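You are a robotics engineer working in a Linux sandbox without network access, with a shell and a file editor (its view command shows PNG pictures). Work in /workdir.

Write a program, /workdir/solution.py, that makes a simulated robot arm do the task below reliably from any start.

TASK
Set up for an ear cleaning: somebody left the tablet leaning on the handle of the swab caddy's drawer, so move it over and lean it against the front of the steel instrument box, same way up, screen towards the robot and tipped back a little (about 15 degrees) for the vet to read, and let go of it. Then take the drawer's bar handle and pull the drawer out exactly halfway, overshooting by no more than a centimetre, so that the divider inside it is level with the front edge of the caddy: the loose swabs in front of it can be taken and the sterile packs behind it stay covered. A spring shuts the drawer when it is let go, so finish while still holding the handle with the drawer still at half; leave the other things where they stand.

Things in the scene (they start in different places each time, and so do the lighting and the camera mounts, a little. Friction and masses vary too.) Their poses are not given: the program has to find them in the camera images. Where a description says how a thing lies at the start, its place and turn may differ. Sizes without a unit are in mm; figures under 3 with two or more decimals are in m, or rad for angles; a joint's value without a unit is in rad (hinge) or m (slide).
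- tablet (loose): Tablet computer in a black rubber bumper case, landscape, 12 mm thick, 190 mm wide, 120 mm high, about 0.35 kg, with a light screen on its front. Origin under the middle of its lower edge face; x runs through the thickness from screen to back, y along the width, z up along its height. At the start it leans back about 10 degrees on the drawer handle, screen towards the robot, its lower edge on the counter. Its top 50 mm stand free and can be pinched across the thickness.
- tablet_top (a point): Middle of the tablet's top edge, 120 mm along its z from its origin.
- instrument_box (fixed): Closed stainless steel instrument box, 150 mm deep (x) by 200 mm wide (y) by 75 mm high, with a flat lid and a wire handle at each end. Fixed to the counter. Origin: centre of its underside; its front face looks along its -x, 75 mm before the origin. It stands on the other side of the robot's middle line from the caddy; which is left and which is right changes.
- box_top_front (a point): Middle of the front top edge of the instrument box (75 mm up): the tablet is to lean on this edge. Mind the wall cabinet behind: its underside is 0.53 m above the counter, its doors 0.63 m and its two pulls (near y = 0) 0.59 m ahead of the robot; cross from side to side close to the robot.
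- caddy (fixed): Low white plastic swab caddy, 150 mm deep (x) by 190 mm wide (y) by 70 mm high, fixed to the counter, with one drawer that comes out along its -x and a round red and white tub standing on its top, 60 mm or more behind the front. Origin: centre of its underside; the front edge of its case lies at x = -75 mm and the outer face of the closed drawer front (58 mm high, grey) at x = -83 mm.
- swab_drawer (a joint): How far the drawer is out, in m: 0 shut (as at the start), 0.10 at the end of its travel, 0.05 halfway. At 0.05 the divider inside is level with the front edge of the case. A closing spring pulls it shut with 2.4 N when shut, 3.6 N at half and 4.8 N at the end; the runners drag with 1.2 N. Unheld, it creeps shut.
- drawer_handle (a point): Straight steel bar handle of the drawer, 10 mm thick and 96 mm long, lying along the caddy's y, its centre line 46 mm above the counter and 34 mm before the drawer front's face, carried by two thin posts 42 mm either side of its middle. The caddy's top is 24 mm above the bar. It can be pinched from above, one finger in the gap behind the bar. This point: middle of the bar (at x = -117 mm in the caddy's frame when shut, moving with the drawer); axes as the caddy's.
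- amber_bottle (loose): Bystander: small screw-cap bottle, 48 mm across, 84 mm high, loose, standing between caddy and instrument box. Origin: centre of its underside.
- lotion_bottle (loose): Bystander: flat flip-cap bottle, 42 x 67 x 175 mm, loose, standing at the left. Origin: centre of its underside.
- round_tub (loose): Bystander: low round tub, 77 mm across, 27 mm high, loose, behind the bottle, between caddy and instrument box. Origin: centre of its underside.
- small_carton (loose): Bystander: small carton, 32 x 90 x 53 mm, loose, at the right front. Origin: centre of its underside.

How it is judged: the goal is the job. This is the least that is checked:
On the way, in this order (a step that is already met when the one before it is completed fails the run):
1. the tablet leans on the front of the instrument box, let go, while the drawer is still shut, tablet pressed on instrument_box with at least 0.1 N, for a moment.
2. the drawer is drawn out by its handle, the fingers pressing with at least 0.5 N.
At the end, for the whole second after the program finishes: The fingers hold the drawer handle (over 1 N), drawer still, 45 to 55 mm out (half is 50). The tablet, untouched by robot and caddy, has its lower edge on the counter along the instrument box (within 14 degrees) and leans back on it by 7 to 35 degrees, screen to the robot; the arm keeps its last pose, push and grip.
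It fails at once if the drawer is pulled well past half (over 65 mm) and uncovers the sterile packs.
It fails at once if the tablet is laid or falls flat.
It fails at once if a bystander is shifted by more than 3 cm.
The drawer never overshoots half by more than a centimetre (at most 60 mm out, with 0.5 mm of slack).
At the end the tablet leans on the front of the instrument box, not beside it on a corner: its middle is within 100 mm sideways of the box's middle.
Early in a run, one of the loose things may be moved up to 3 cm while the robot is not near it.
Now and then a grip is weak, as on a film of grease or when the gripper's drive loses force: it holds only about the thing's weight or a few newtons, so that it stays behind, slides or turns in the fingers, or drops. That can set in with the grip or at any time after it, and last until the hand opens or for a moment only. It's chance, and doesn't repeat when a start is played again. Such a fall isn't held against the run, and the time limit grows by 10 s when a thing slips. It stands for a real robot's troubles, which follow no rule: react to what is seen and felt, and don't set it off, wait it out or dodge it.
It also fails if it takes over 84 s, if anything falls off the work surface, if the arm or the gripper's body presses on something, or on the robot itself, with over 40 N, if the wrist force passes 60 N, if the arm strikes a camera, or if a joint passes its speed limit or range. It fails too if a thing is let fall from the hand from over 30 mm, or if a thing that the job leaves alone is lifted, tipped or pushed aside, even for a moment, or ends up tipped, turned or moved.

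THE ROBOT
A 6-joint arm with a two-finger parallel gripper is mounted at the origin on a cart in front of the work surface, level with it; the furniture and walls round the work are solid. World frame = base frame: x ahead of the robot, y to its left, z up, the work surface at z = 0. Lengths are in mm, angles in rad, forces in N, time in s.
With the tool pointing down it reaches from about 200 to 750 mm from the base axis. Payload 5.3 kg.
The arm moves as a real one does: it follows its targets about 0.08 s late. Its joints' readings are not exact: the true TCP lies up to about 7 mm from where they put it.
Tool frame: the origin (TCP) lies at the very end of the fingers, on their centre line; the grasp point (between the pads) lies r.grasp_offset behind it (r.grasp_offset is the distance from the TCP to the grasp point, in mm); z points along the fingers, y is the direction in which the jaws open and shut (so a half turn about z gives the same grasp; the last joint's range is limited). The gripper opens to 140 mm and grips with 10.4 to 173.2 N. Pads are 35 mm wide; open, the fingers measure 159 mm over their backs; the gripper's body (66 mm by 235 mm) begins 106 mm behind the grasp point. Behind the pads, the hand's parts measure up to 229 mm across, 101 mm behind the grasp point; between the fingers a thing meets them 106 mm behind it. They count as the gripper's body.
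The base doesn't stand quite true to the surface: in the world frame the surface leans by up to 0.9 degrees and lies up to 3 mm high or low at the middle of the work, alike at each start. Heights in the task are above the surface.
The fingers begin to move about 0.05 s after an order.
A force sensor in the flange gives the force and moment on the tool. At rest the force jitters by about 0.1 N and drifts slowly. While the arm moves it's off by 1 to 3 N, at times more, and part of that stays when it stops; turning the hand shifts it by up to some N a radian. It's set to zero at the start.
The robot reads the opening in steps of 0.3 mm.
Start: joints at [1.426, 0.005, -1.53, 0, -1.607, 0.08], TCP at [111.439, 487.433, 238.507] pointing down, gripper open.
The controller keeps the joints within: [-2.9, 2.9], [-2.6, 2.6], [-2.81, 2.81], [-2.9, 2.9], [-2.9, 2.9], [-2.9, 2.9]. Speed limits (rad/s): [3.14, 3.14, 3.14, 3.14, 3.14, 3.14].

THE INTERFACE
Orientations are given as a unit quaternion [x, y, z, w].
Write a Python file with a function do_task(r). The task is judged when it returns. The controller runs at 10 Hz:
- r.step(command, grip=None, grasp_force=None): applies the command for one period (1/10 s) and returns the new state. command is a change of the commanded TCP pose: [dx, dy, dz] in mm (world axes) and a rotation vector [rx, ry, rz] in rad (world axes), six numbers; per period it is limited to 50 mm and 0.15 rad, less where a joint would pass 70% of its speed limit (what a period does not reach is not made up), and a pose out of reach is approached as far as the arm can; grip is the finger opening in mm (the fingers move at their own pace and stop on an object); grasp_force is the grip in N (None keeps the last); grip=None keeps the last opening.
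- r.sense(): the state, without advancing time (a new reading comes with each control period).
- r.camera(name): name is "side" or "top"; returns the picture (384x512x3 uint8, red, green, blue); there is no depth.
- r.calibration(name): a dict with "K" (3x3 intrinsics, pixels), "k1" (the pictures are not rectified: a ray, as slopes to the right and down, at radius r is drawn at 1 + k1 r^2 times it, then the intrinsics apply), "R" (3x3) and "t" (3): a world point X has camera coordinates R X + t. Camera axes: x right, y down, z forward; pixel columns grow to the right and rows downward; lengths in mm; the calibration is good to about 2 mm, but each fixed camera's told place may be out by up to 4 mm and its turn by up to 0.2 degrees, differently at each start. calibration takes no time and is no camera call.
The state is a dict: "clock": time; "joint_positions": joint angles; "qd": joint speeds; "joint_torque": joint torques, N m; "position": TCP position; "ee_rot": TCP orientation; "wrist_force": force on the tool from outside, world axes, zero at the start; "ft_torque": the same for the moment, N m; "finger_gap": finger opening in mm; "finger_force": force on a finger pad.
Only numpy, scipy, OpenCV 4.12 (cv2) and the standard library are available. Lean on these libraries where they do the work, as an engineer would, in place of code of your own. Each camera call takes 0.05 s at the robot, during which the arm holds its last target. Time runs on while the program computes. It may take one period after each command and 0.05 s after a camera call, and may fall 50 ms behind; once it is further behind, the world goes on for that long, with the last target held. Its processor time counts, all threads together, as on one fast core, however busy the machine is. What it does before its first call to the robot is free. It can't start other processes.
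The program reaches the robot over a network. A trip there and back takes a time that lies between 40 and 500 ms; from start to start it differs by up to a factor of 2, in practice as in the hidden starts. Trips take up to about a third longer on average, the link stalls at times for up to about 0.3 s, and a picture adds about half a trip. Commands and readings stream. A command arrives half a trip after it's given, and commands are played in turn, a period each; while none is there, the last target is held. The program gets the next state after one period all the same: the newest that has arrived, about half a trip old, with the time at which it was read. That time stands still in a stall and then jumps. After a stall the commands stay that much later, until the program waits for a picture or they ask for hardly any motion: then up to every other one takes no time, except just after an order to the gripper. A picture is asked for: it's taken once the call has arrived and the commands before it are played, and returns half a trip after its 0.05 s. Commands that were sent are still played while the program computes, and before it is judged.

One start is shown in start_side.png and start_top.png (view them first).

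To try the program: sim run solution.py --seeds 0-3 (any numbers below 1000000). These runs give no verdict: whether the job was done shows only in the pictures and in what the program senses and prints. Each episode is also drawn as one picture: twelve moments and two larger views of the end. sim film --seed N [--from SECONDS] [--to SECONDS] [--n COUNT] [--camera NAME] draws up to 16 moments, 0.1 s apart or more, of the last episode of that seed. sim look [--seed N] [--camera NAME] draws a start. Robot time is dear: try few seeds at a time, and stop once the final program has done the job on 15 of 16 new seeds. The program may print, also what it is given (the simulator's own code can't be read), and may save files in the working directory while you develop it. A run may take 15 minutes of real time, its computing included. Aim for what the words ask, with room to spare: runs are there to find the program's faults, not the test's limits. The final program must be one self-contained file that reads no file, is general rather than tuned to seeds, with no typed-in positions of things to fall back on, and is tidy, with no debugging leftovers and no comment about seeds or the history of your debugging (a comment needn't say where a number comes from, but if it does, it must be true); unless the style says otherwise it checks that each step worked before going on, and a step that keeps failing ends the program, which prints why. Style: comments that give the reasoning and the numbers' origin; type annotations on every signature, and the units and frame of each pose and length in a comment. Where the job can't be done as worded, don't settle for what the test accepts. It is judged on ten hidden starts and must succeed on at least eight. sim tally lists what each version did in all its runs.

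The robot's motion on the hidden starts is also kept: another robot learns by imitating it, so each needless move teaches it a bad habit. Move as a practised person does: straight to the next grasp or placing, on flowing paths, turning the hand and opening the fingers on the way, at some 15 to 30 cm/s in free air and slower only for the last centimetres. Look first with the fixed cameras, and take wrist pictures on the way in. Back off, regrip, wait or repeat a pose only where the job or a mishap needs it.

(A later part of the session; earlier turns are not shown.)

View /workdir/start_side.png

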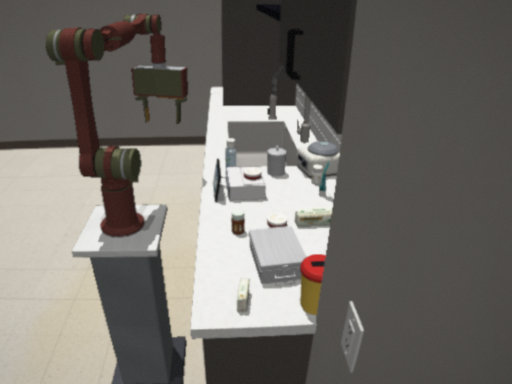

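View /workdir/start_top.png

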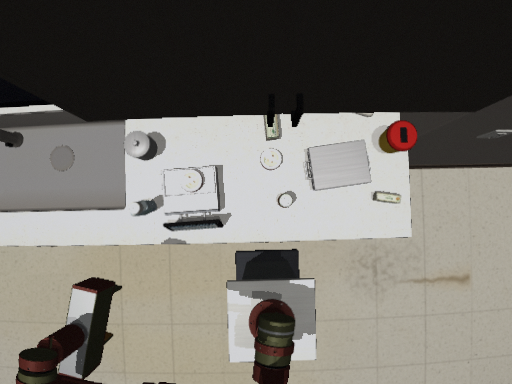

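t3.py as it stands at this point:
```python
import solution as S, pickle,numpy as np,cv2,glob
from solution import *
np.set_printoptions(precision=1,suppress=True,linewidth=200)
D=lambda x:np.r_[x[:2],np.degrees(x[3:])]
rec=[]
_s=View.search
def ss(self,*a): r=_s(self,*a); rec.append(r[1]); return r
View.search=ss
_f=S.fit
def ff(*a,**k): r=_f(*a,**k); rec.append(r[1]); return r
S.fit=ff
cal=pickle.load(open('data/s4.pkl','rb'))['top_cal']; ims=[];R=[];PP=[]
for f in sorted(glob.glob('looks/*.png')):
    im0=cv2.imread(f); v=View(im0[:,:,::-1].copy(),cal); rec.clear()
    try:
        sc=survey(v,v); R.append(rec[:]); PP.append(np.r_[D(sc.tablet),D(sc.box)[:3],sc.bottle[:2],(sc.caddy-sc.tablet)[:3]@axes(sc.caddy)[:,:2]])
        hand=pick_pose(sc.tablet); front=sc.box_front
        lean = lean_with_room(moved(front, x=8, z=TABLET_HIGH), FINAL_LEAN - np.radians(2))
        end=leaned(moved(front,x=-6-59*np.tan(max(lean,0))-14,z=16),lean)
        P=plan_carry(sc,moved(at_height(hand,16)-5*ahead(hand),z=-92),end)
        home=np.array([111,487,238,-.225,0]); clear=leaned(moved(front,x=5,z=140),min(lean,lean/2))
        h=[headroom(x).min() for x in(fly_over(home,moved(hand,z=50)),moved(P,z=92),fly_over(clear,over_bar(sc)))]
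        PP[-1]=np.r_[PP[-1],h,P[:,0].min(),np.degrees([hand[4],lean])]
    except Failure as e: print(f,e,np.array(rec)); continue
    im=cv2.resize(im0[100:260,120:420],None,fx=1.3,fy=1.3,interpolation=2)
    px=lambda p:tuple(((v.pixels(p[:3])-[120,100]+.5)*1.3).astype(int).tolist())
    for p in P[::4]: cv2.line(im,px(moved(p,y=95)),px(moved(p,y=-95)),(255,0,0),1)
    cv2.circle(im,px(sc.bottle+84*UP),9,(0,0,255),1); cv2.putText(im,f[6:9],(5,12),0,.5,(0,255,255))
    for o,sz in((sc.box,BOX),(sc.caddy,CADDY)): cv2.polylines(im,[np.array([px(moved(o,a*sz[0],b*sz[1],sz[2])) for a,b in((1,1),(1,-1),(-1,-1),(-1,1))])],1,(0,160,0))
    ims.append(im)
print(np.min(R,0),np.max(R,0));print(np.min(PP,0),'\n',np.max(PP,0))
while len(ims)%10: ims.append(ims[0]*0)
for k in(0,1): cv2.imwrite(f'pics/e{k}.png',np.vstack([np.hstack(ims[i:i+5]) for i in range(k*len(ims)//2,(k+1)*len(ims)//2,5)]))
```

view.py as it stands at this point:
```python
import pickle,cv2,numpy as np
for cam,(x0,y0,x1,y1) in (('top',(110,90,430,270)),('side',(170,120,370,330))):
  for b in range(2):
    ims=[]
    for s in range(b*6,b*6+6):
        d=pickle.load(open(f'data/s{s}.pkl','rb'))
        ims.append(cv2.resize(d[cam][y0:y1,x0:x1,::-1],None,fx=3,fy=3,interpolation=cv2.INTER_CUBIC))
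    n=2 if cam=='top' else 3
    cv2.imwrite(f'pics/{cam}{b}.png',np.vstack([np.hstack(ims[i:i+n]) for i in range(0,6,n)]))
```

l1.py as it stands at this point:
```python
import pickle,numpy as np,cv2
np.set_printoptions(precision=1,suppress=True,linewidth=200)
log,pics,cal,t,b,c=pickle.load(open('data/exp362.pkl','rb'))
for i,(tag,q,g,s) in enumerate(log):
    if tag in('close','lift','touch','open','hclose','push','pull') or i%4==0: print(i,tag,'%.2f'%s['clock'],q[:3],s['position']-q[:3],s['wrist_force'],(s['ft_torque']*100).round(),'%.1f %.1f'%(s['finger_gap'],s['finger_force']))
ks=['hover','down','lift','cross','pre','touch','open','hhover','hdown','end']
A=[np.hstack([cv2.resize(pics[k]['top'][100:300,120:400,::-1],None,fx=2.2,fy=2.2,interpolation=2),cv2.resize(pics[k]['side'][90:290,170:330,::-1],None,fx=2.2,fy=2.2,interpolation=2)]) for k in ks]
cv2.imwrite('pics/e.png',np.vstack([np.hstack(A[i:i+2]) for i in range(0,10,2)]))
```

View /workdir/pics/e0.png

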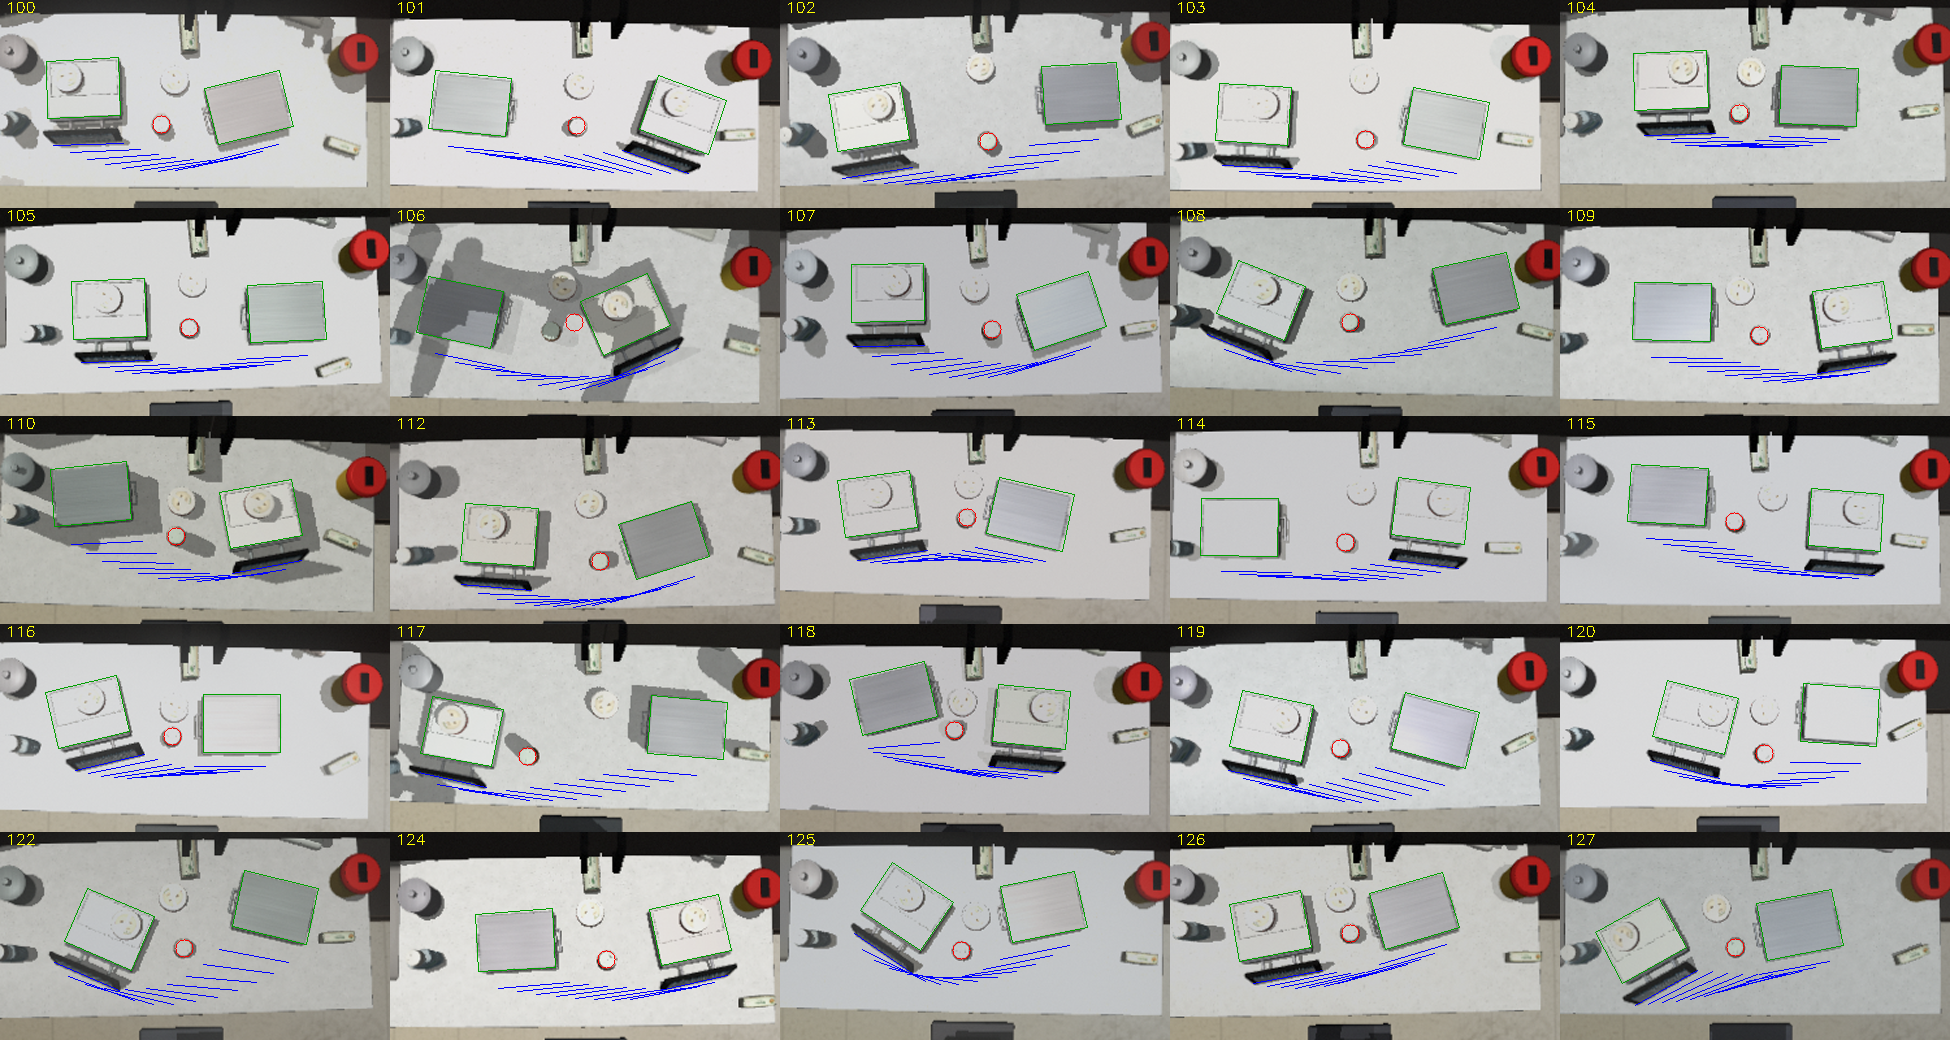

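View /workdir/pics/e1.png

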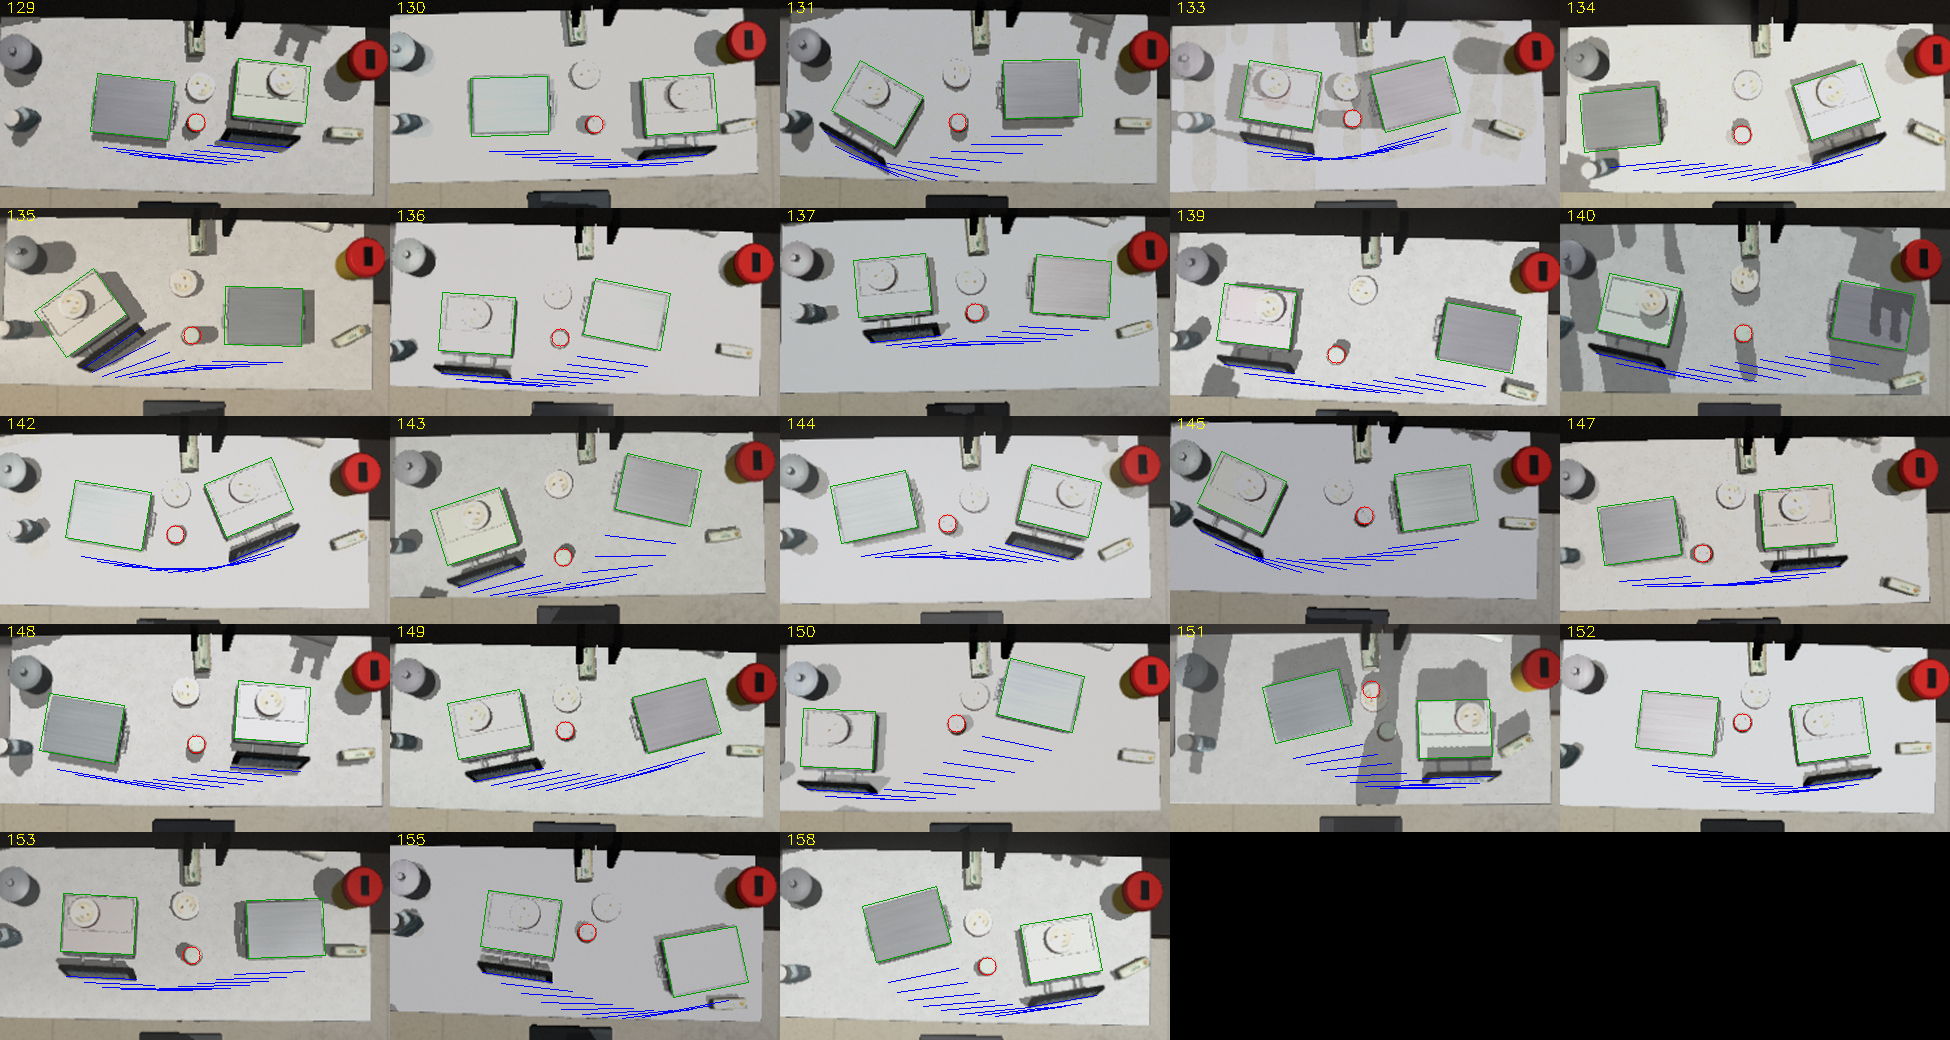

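```bash
cd /workdir; for s in $(seq 100 159); do f=$(sim look --seed $s --camera side | sed 's/picture: //'); mv $f looks/side$s.jpg.tmp; done; mkdir -p sides; for s in $(seq 100 159); do mv looks/side$s.jpg.tmp sides/$s.png; done; python3 - <<'E'
import cv2,numpy as np
def t(s):
    im=np.hstack([cv2.resize(cv2.imread(f'looks/{s}.png')[100:260,110:430],None,fx=2.2,fy=2.2,interpolation=2),cv2.resize(cv2.imread(f'sides/{s}.png')[140:340,195:335],(246,352),interpolation=2)]); cv2.putText(im,str(s),(5,20),0,.7,(0,255,255),2); return im
for k,L in enumerate(([111,121,123,128,132,138,141,146,154,156,157,159],[106,151,155,134,139,140,148,117,153,102,130,108])):
    A=[t(s) for s in L]; cv2.imwrite(f'pics/e{k}.png',np.vstack([np.hstack(A[i:i+2]) for i in range(0,12,2)]))
E
```

View /workdir/pics/e0.png

View /workdir/pics/e1.png

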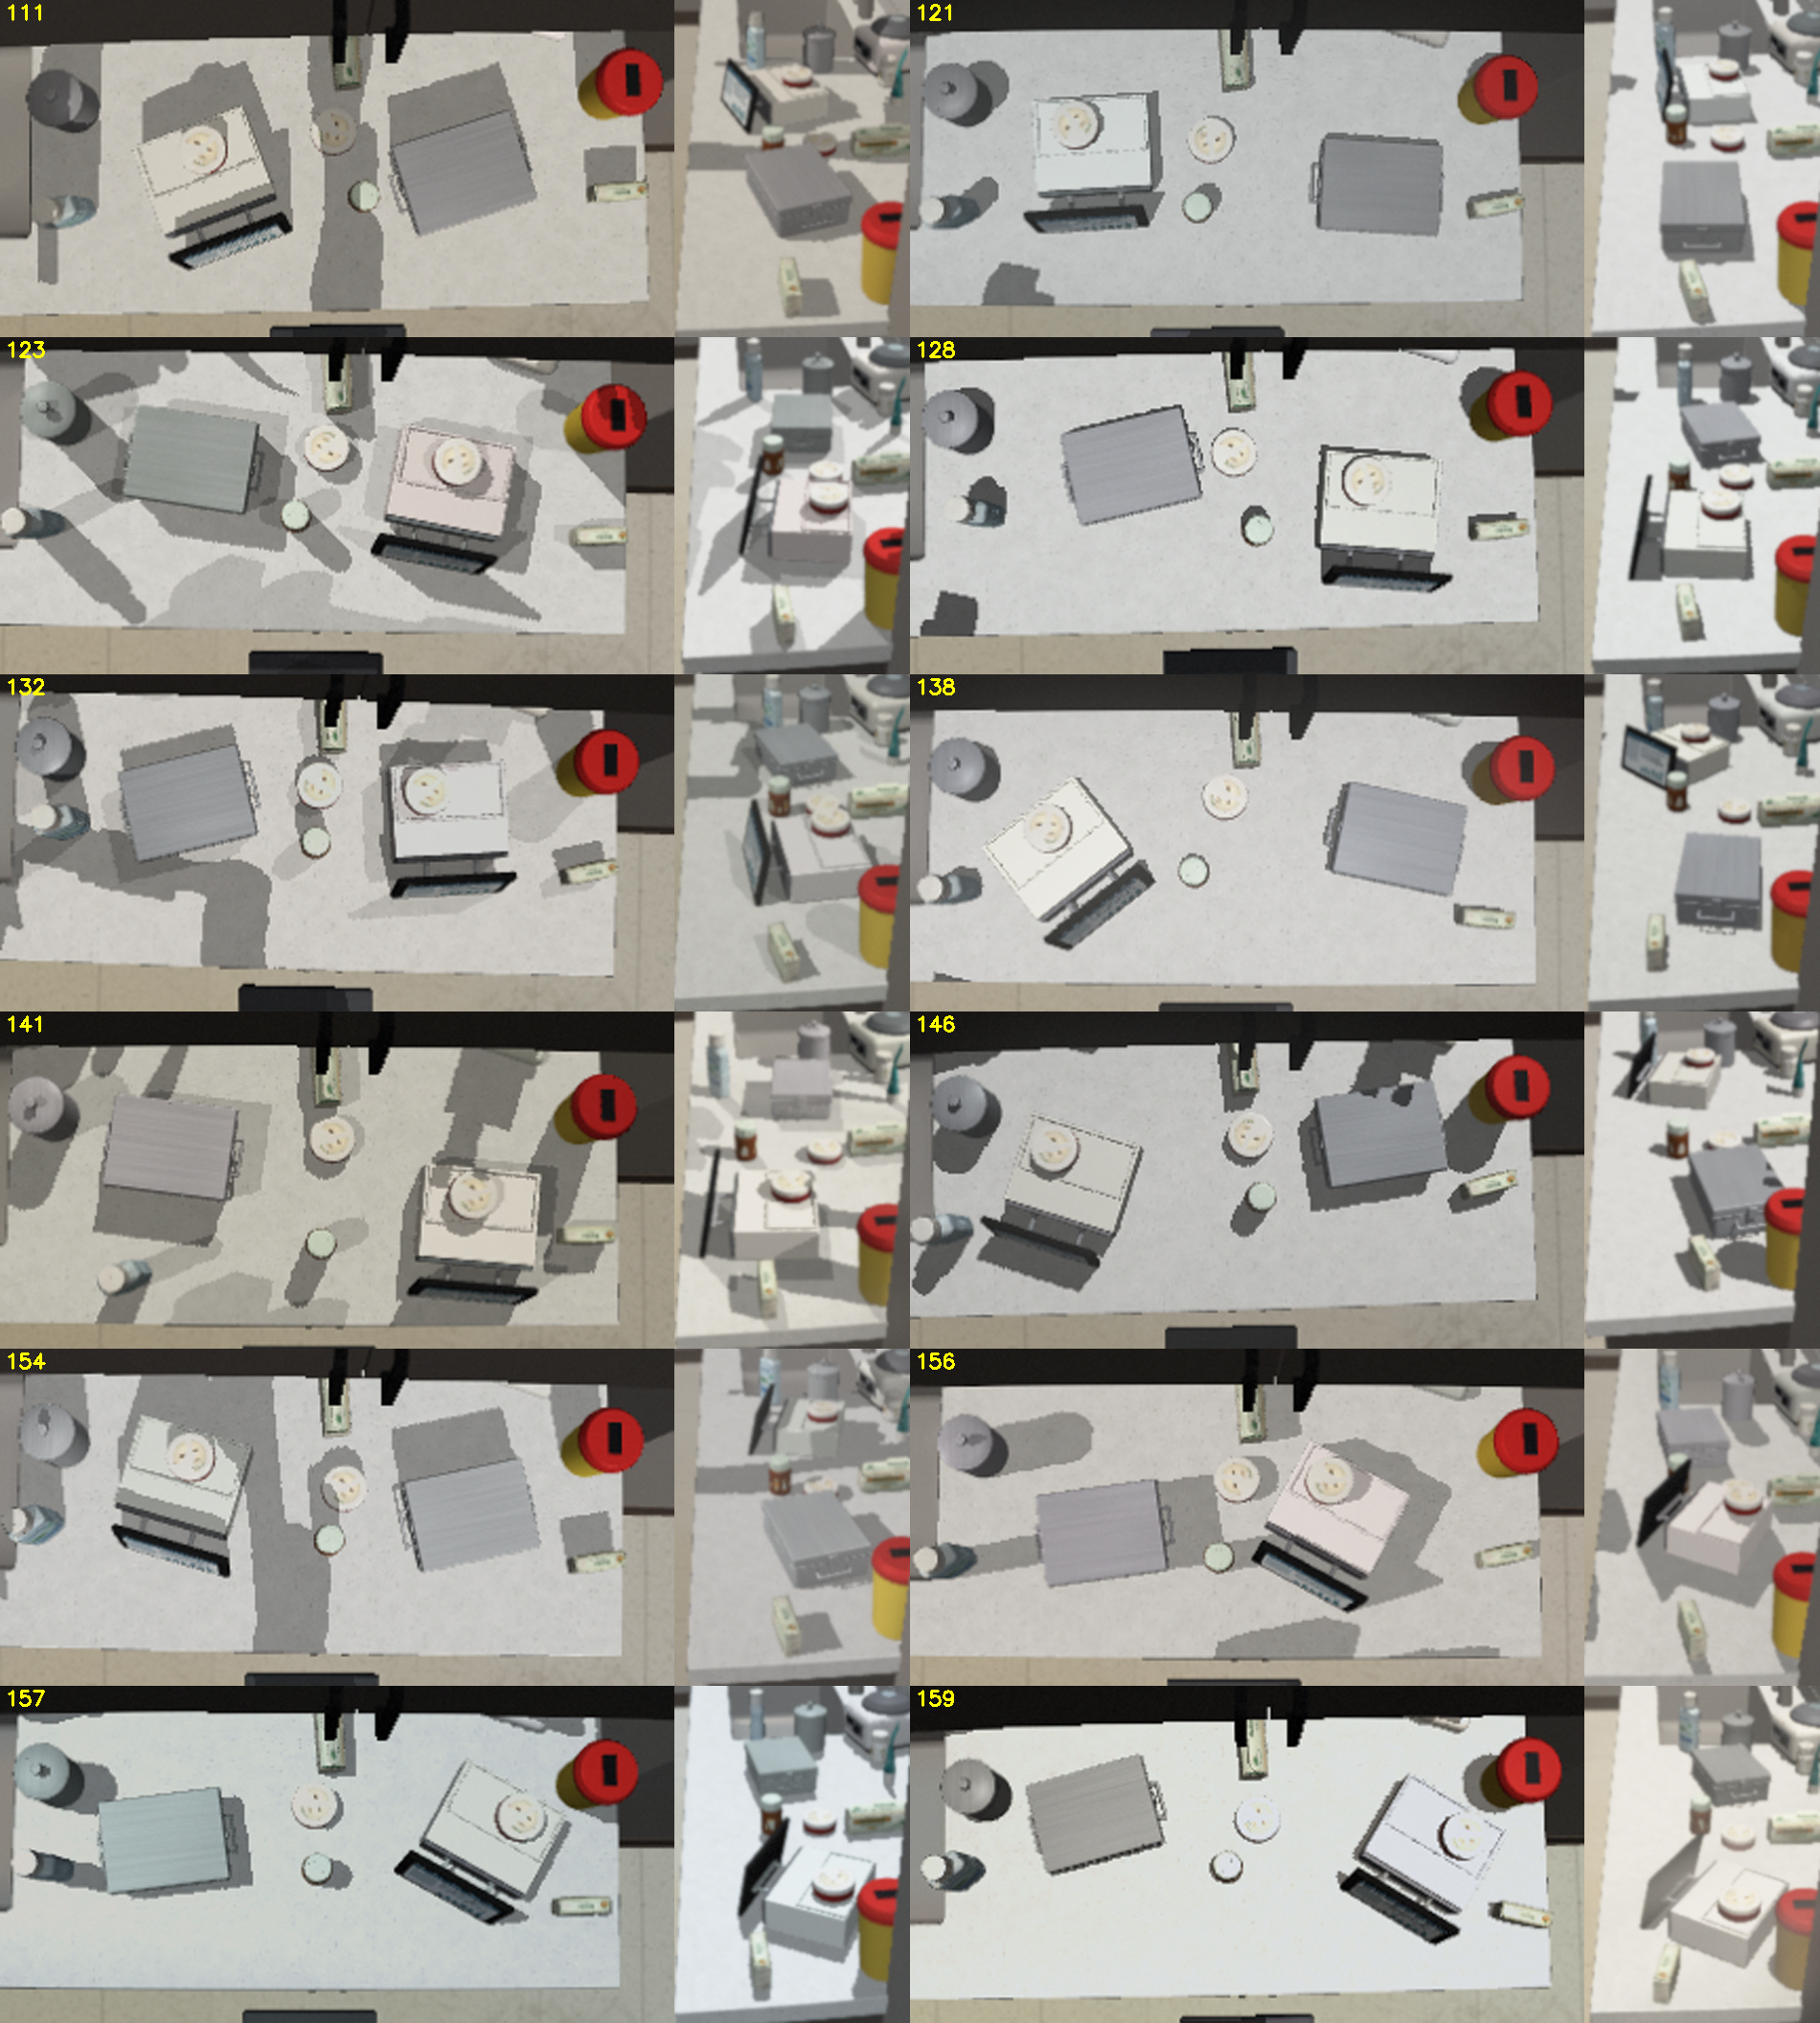

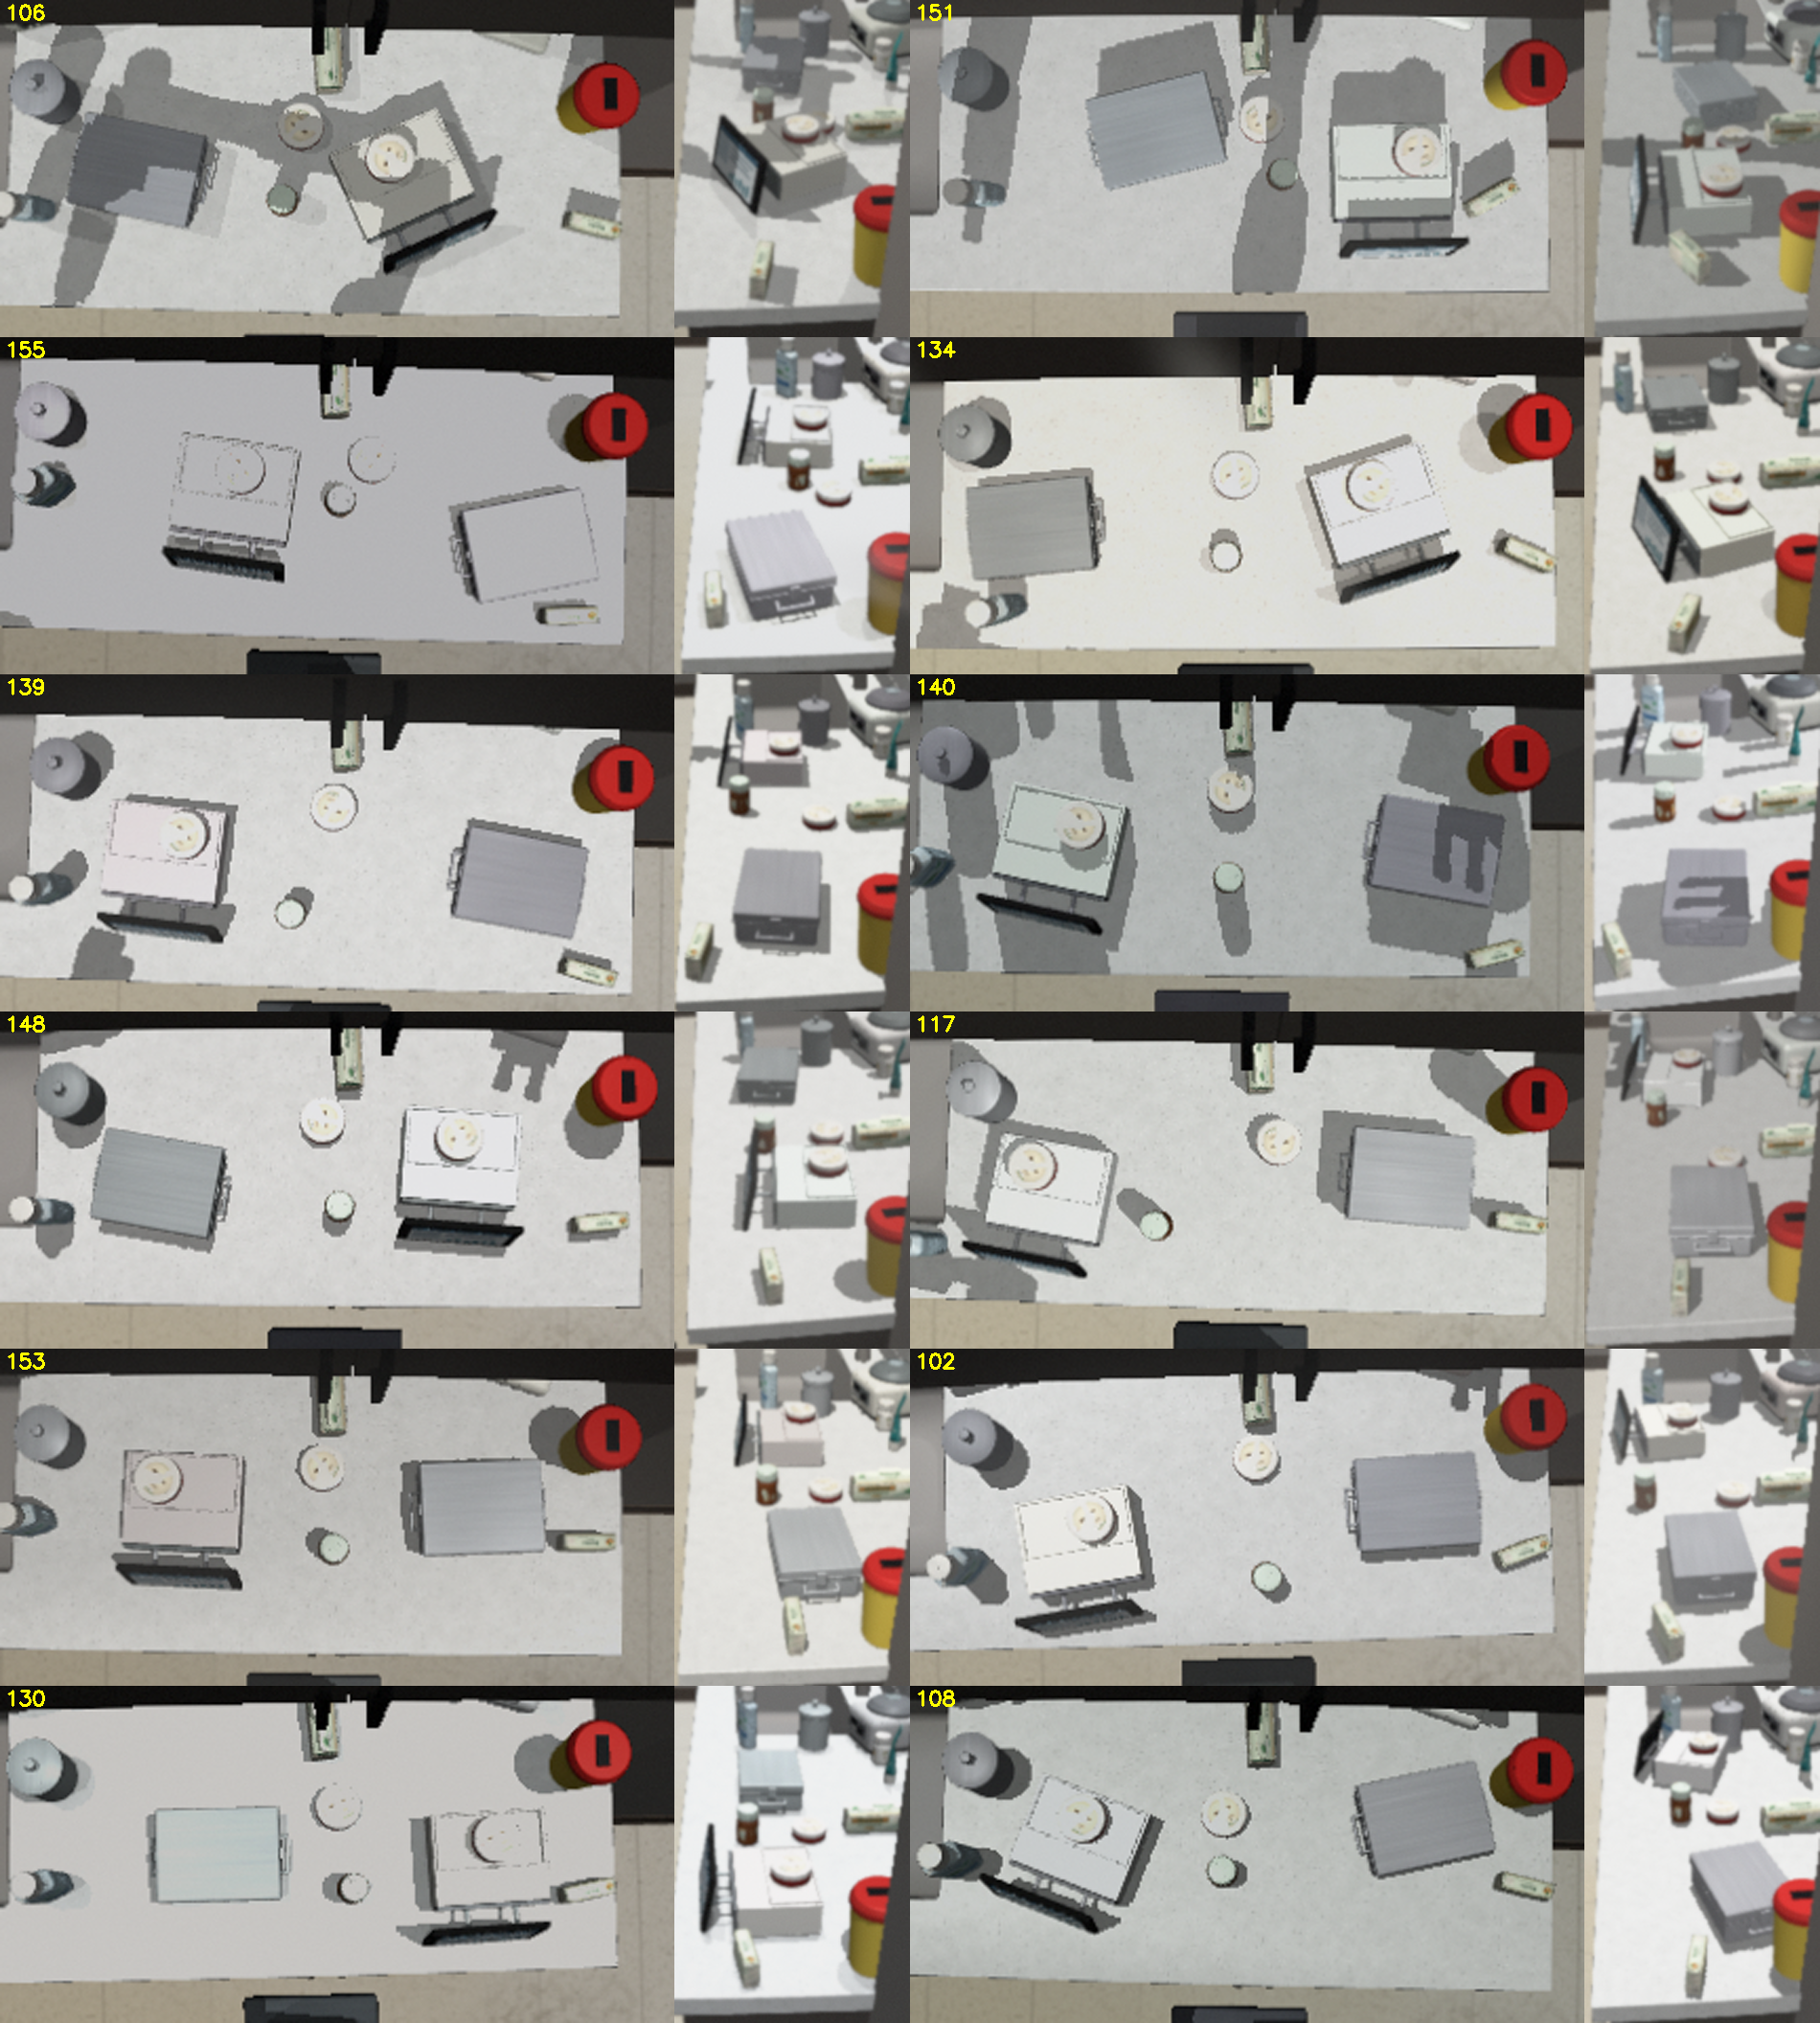

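```bash
cd /workdir; python3 - <<'E'
import cv2,numpy as np
def t(s):
    a=(cv2.imread(f'looks/{s}.png') if s>=100 else __import__('pickle').load(open(f'data/s{s}.pkl','rb'))['top'][:,:,::-1])[100:260,110:430].astype(np.float32)
    L=np.log(a+10); y=(L[...,2]+L[...,1])/2-L[...,0]; y-=np.median(y); b=(L[...,0]+L[...,1])/2-L[...,2]; b-=np.median(b)
    o=np.dstack([b*1500,y*1500,y*1500]).clip(0,255).astype(np.uint8)
    im=cv2.resize(o,None,fx=1.5,fy=1.5,interpolation=2); cv2.putText(im,str(s),(5,20),0,.7,(255,255,255),2); return im
L=[106,151,155,134,139,140,141,146,130,108,111,123,133,114,120,159,4,5,6,8,10,1,7,9]
A=[t(s) for s in L]; cv2.imwrite(f'pics/e.png',np.vstack([np.hstack(A[i:i+4]) for i in range(0,24,4)]))
E
```

View /workdir/pics/e.png

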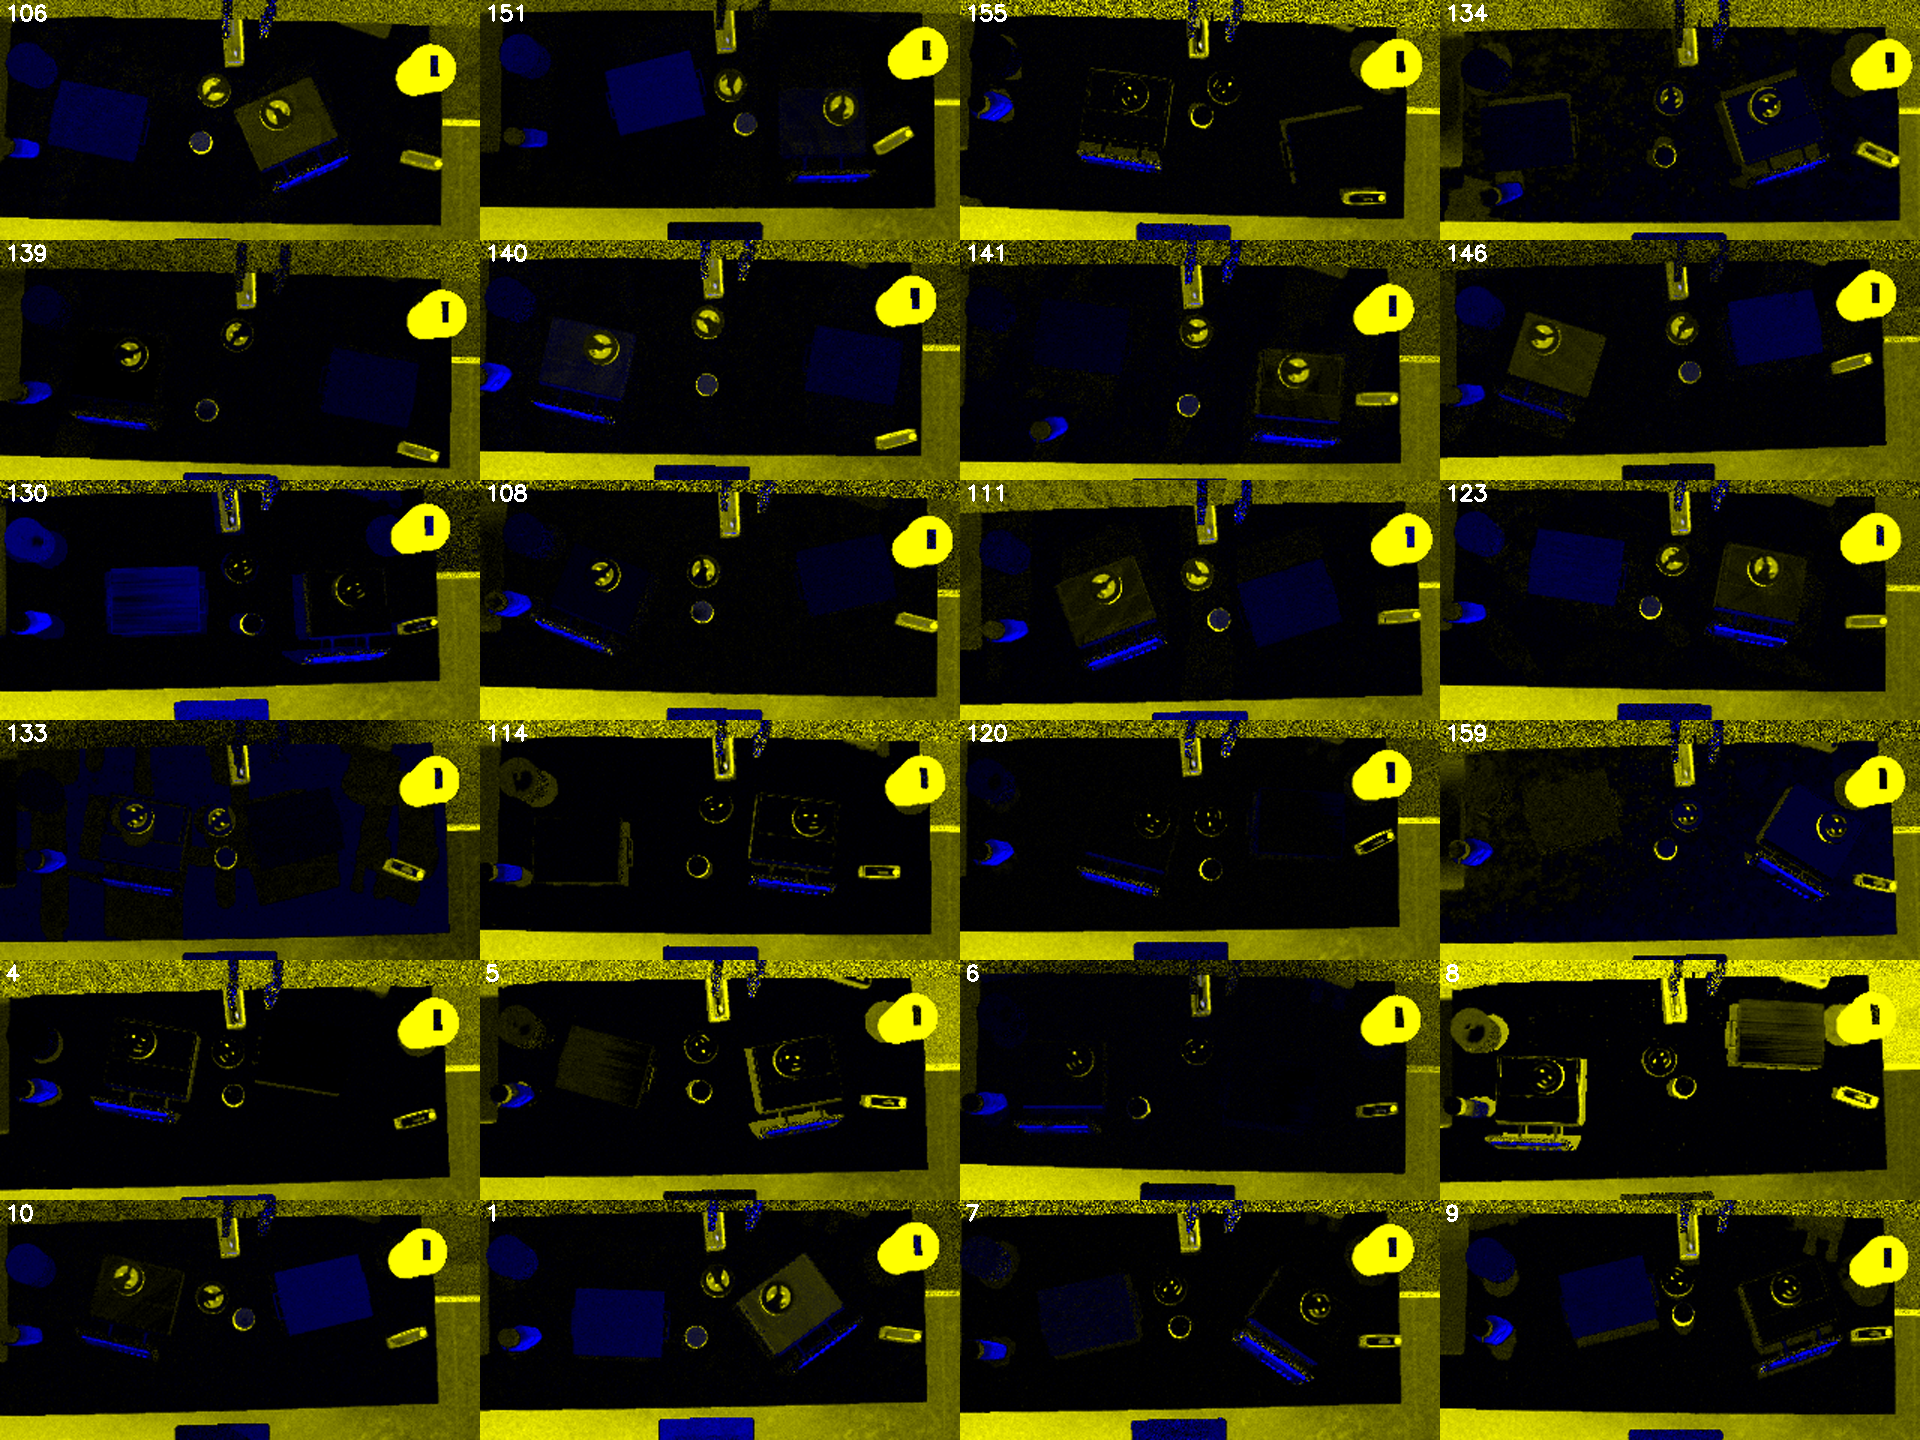

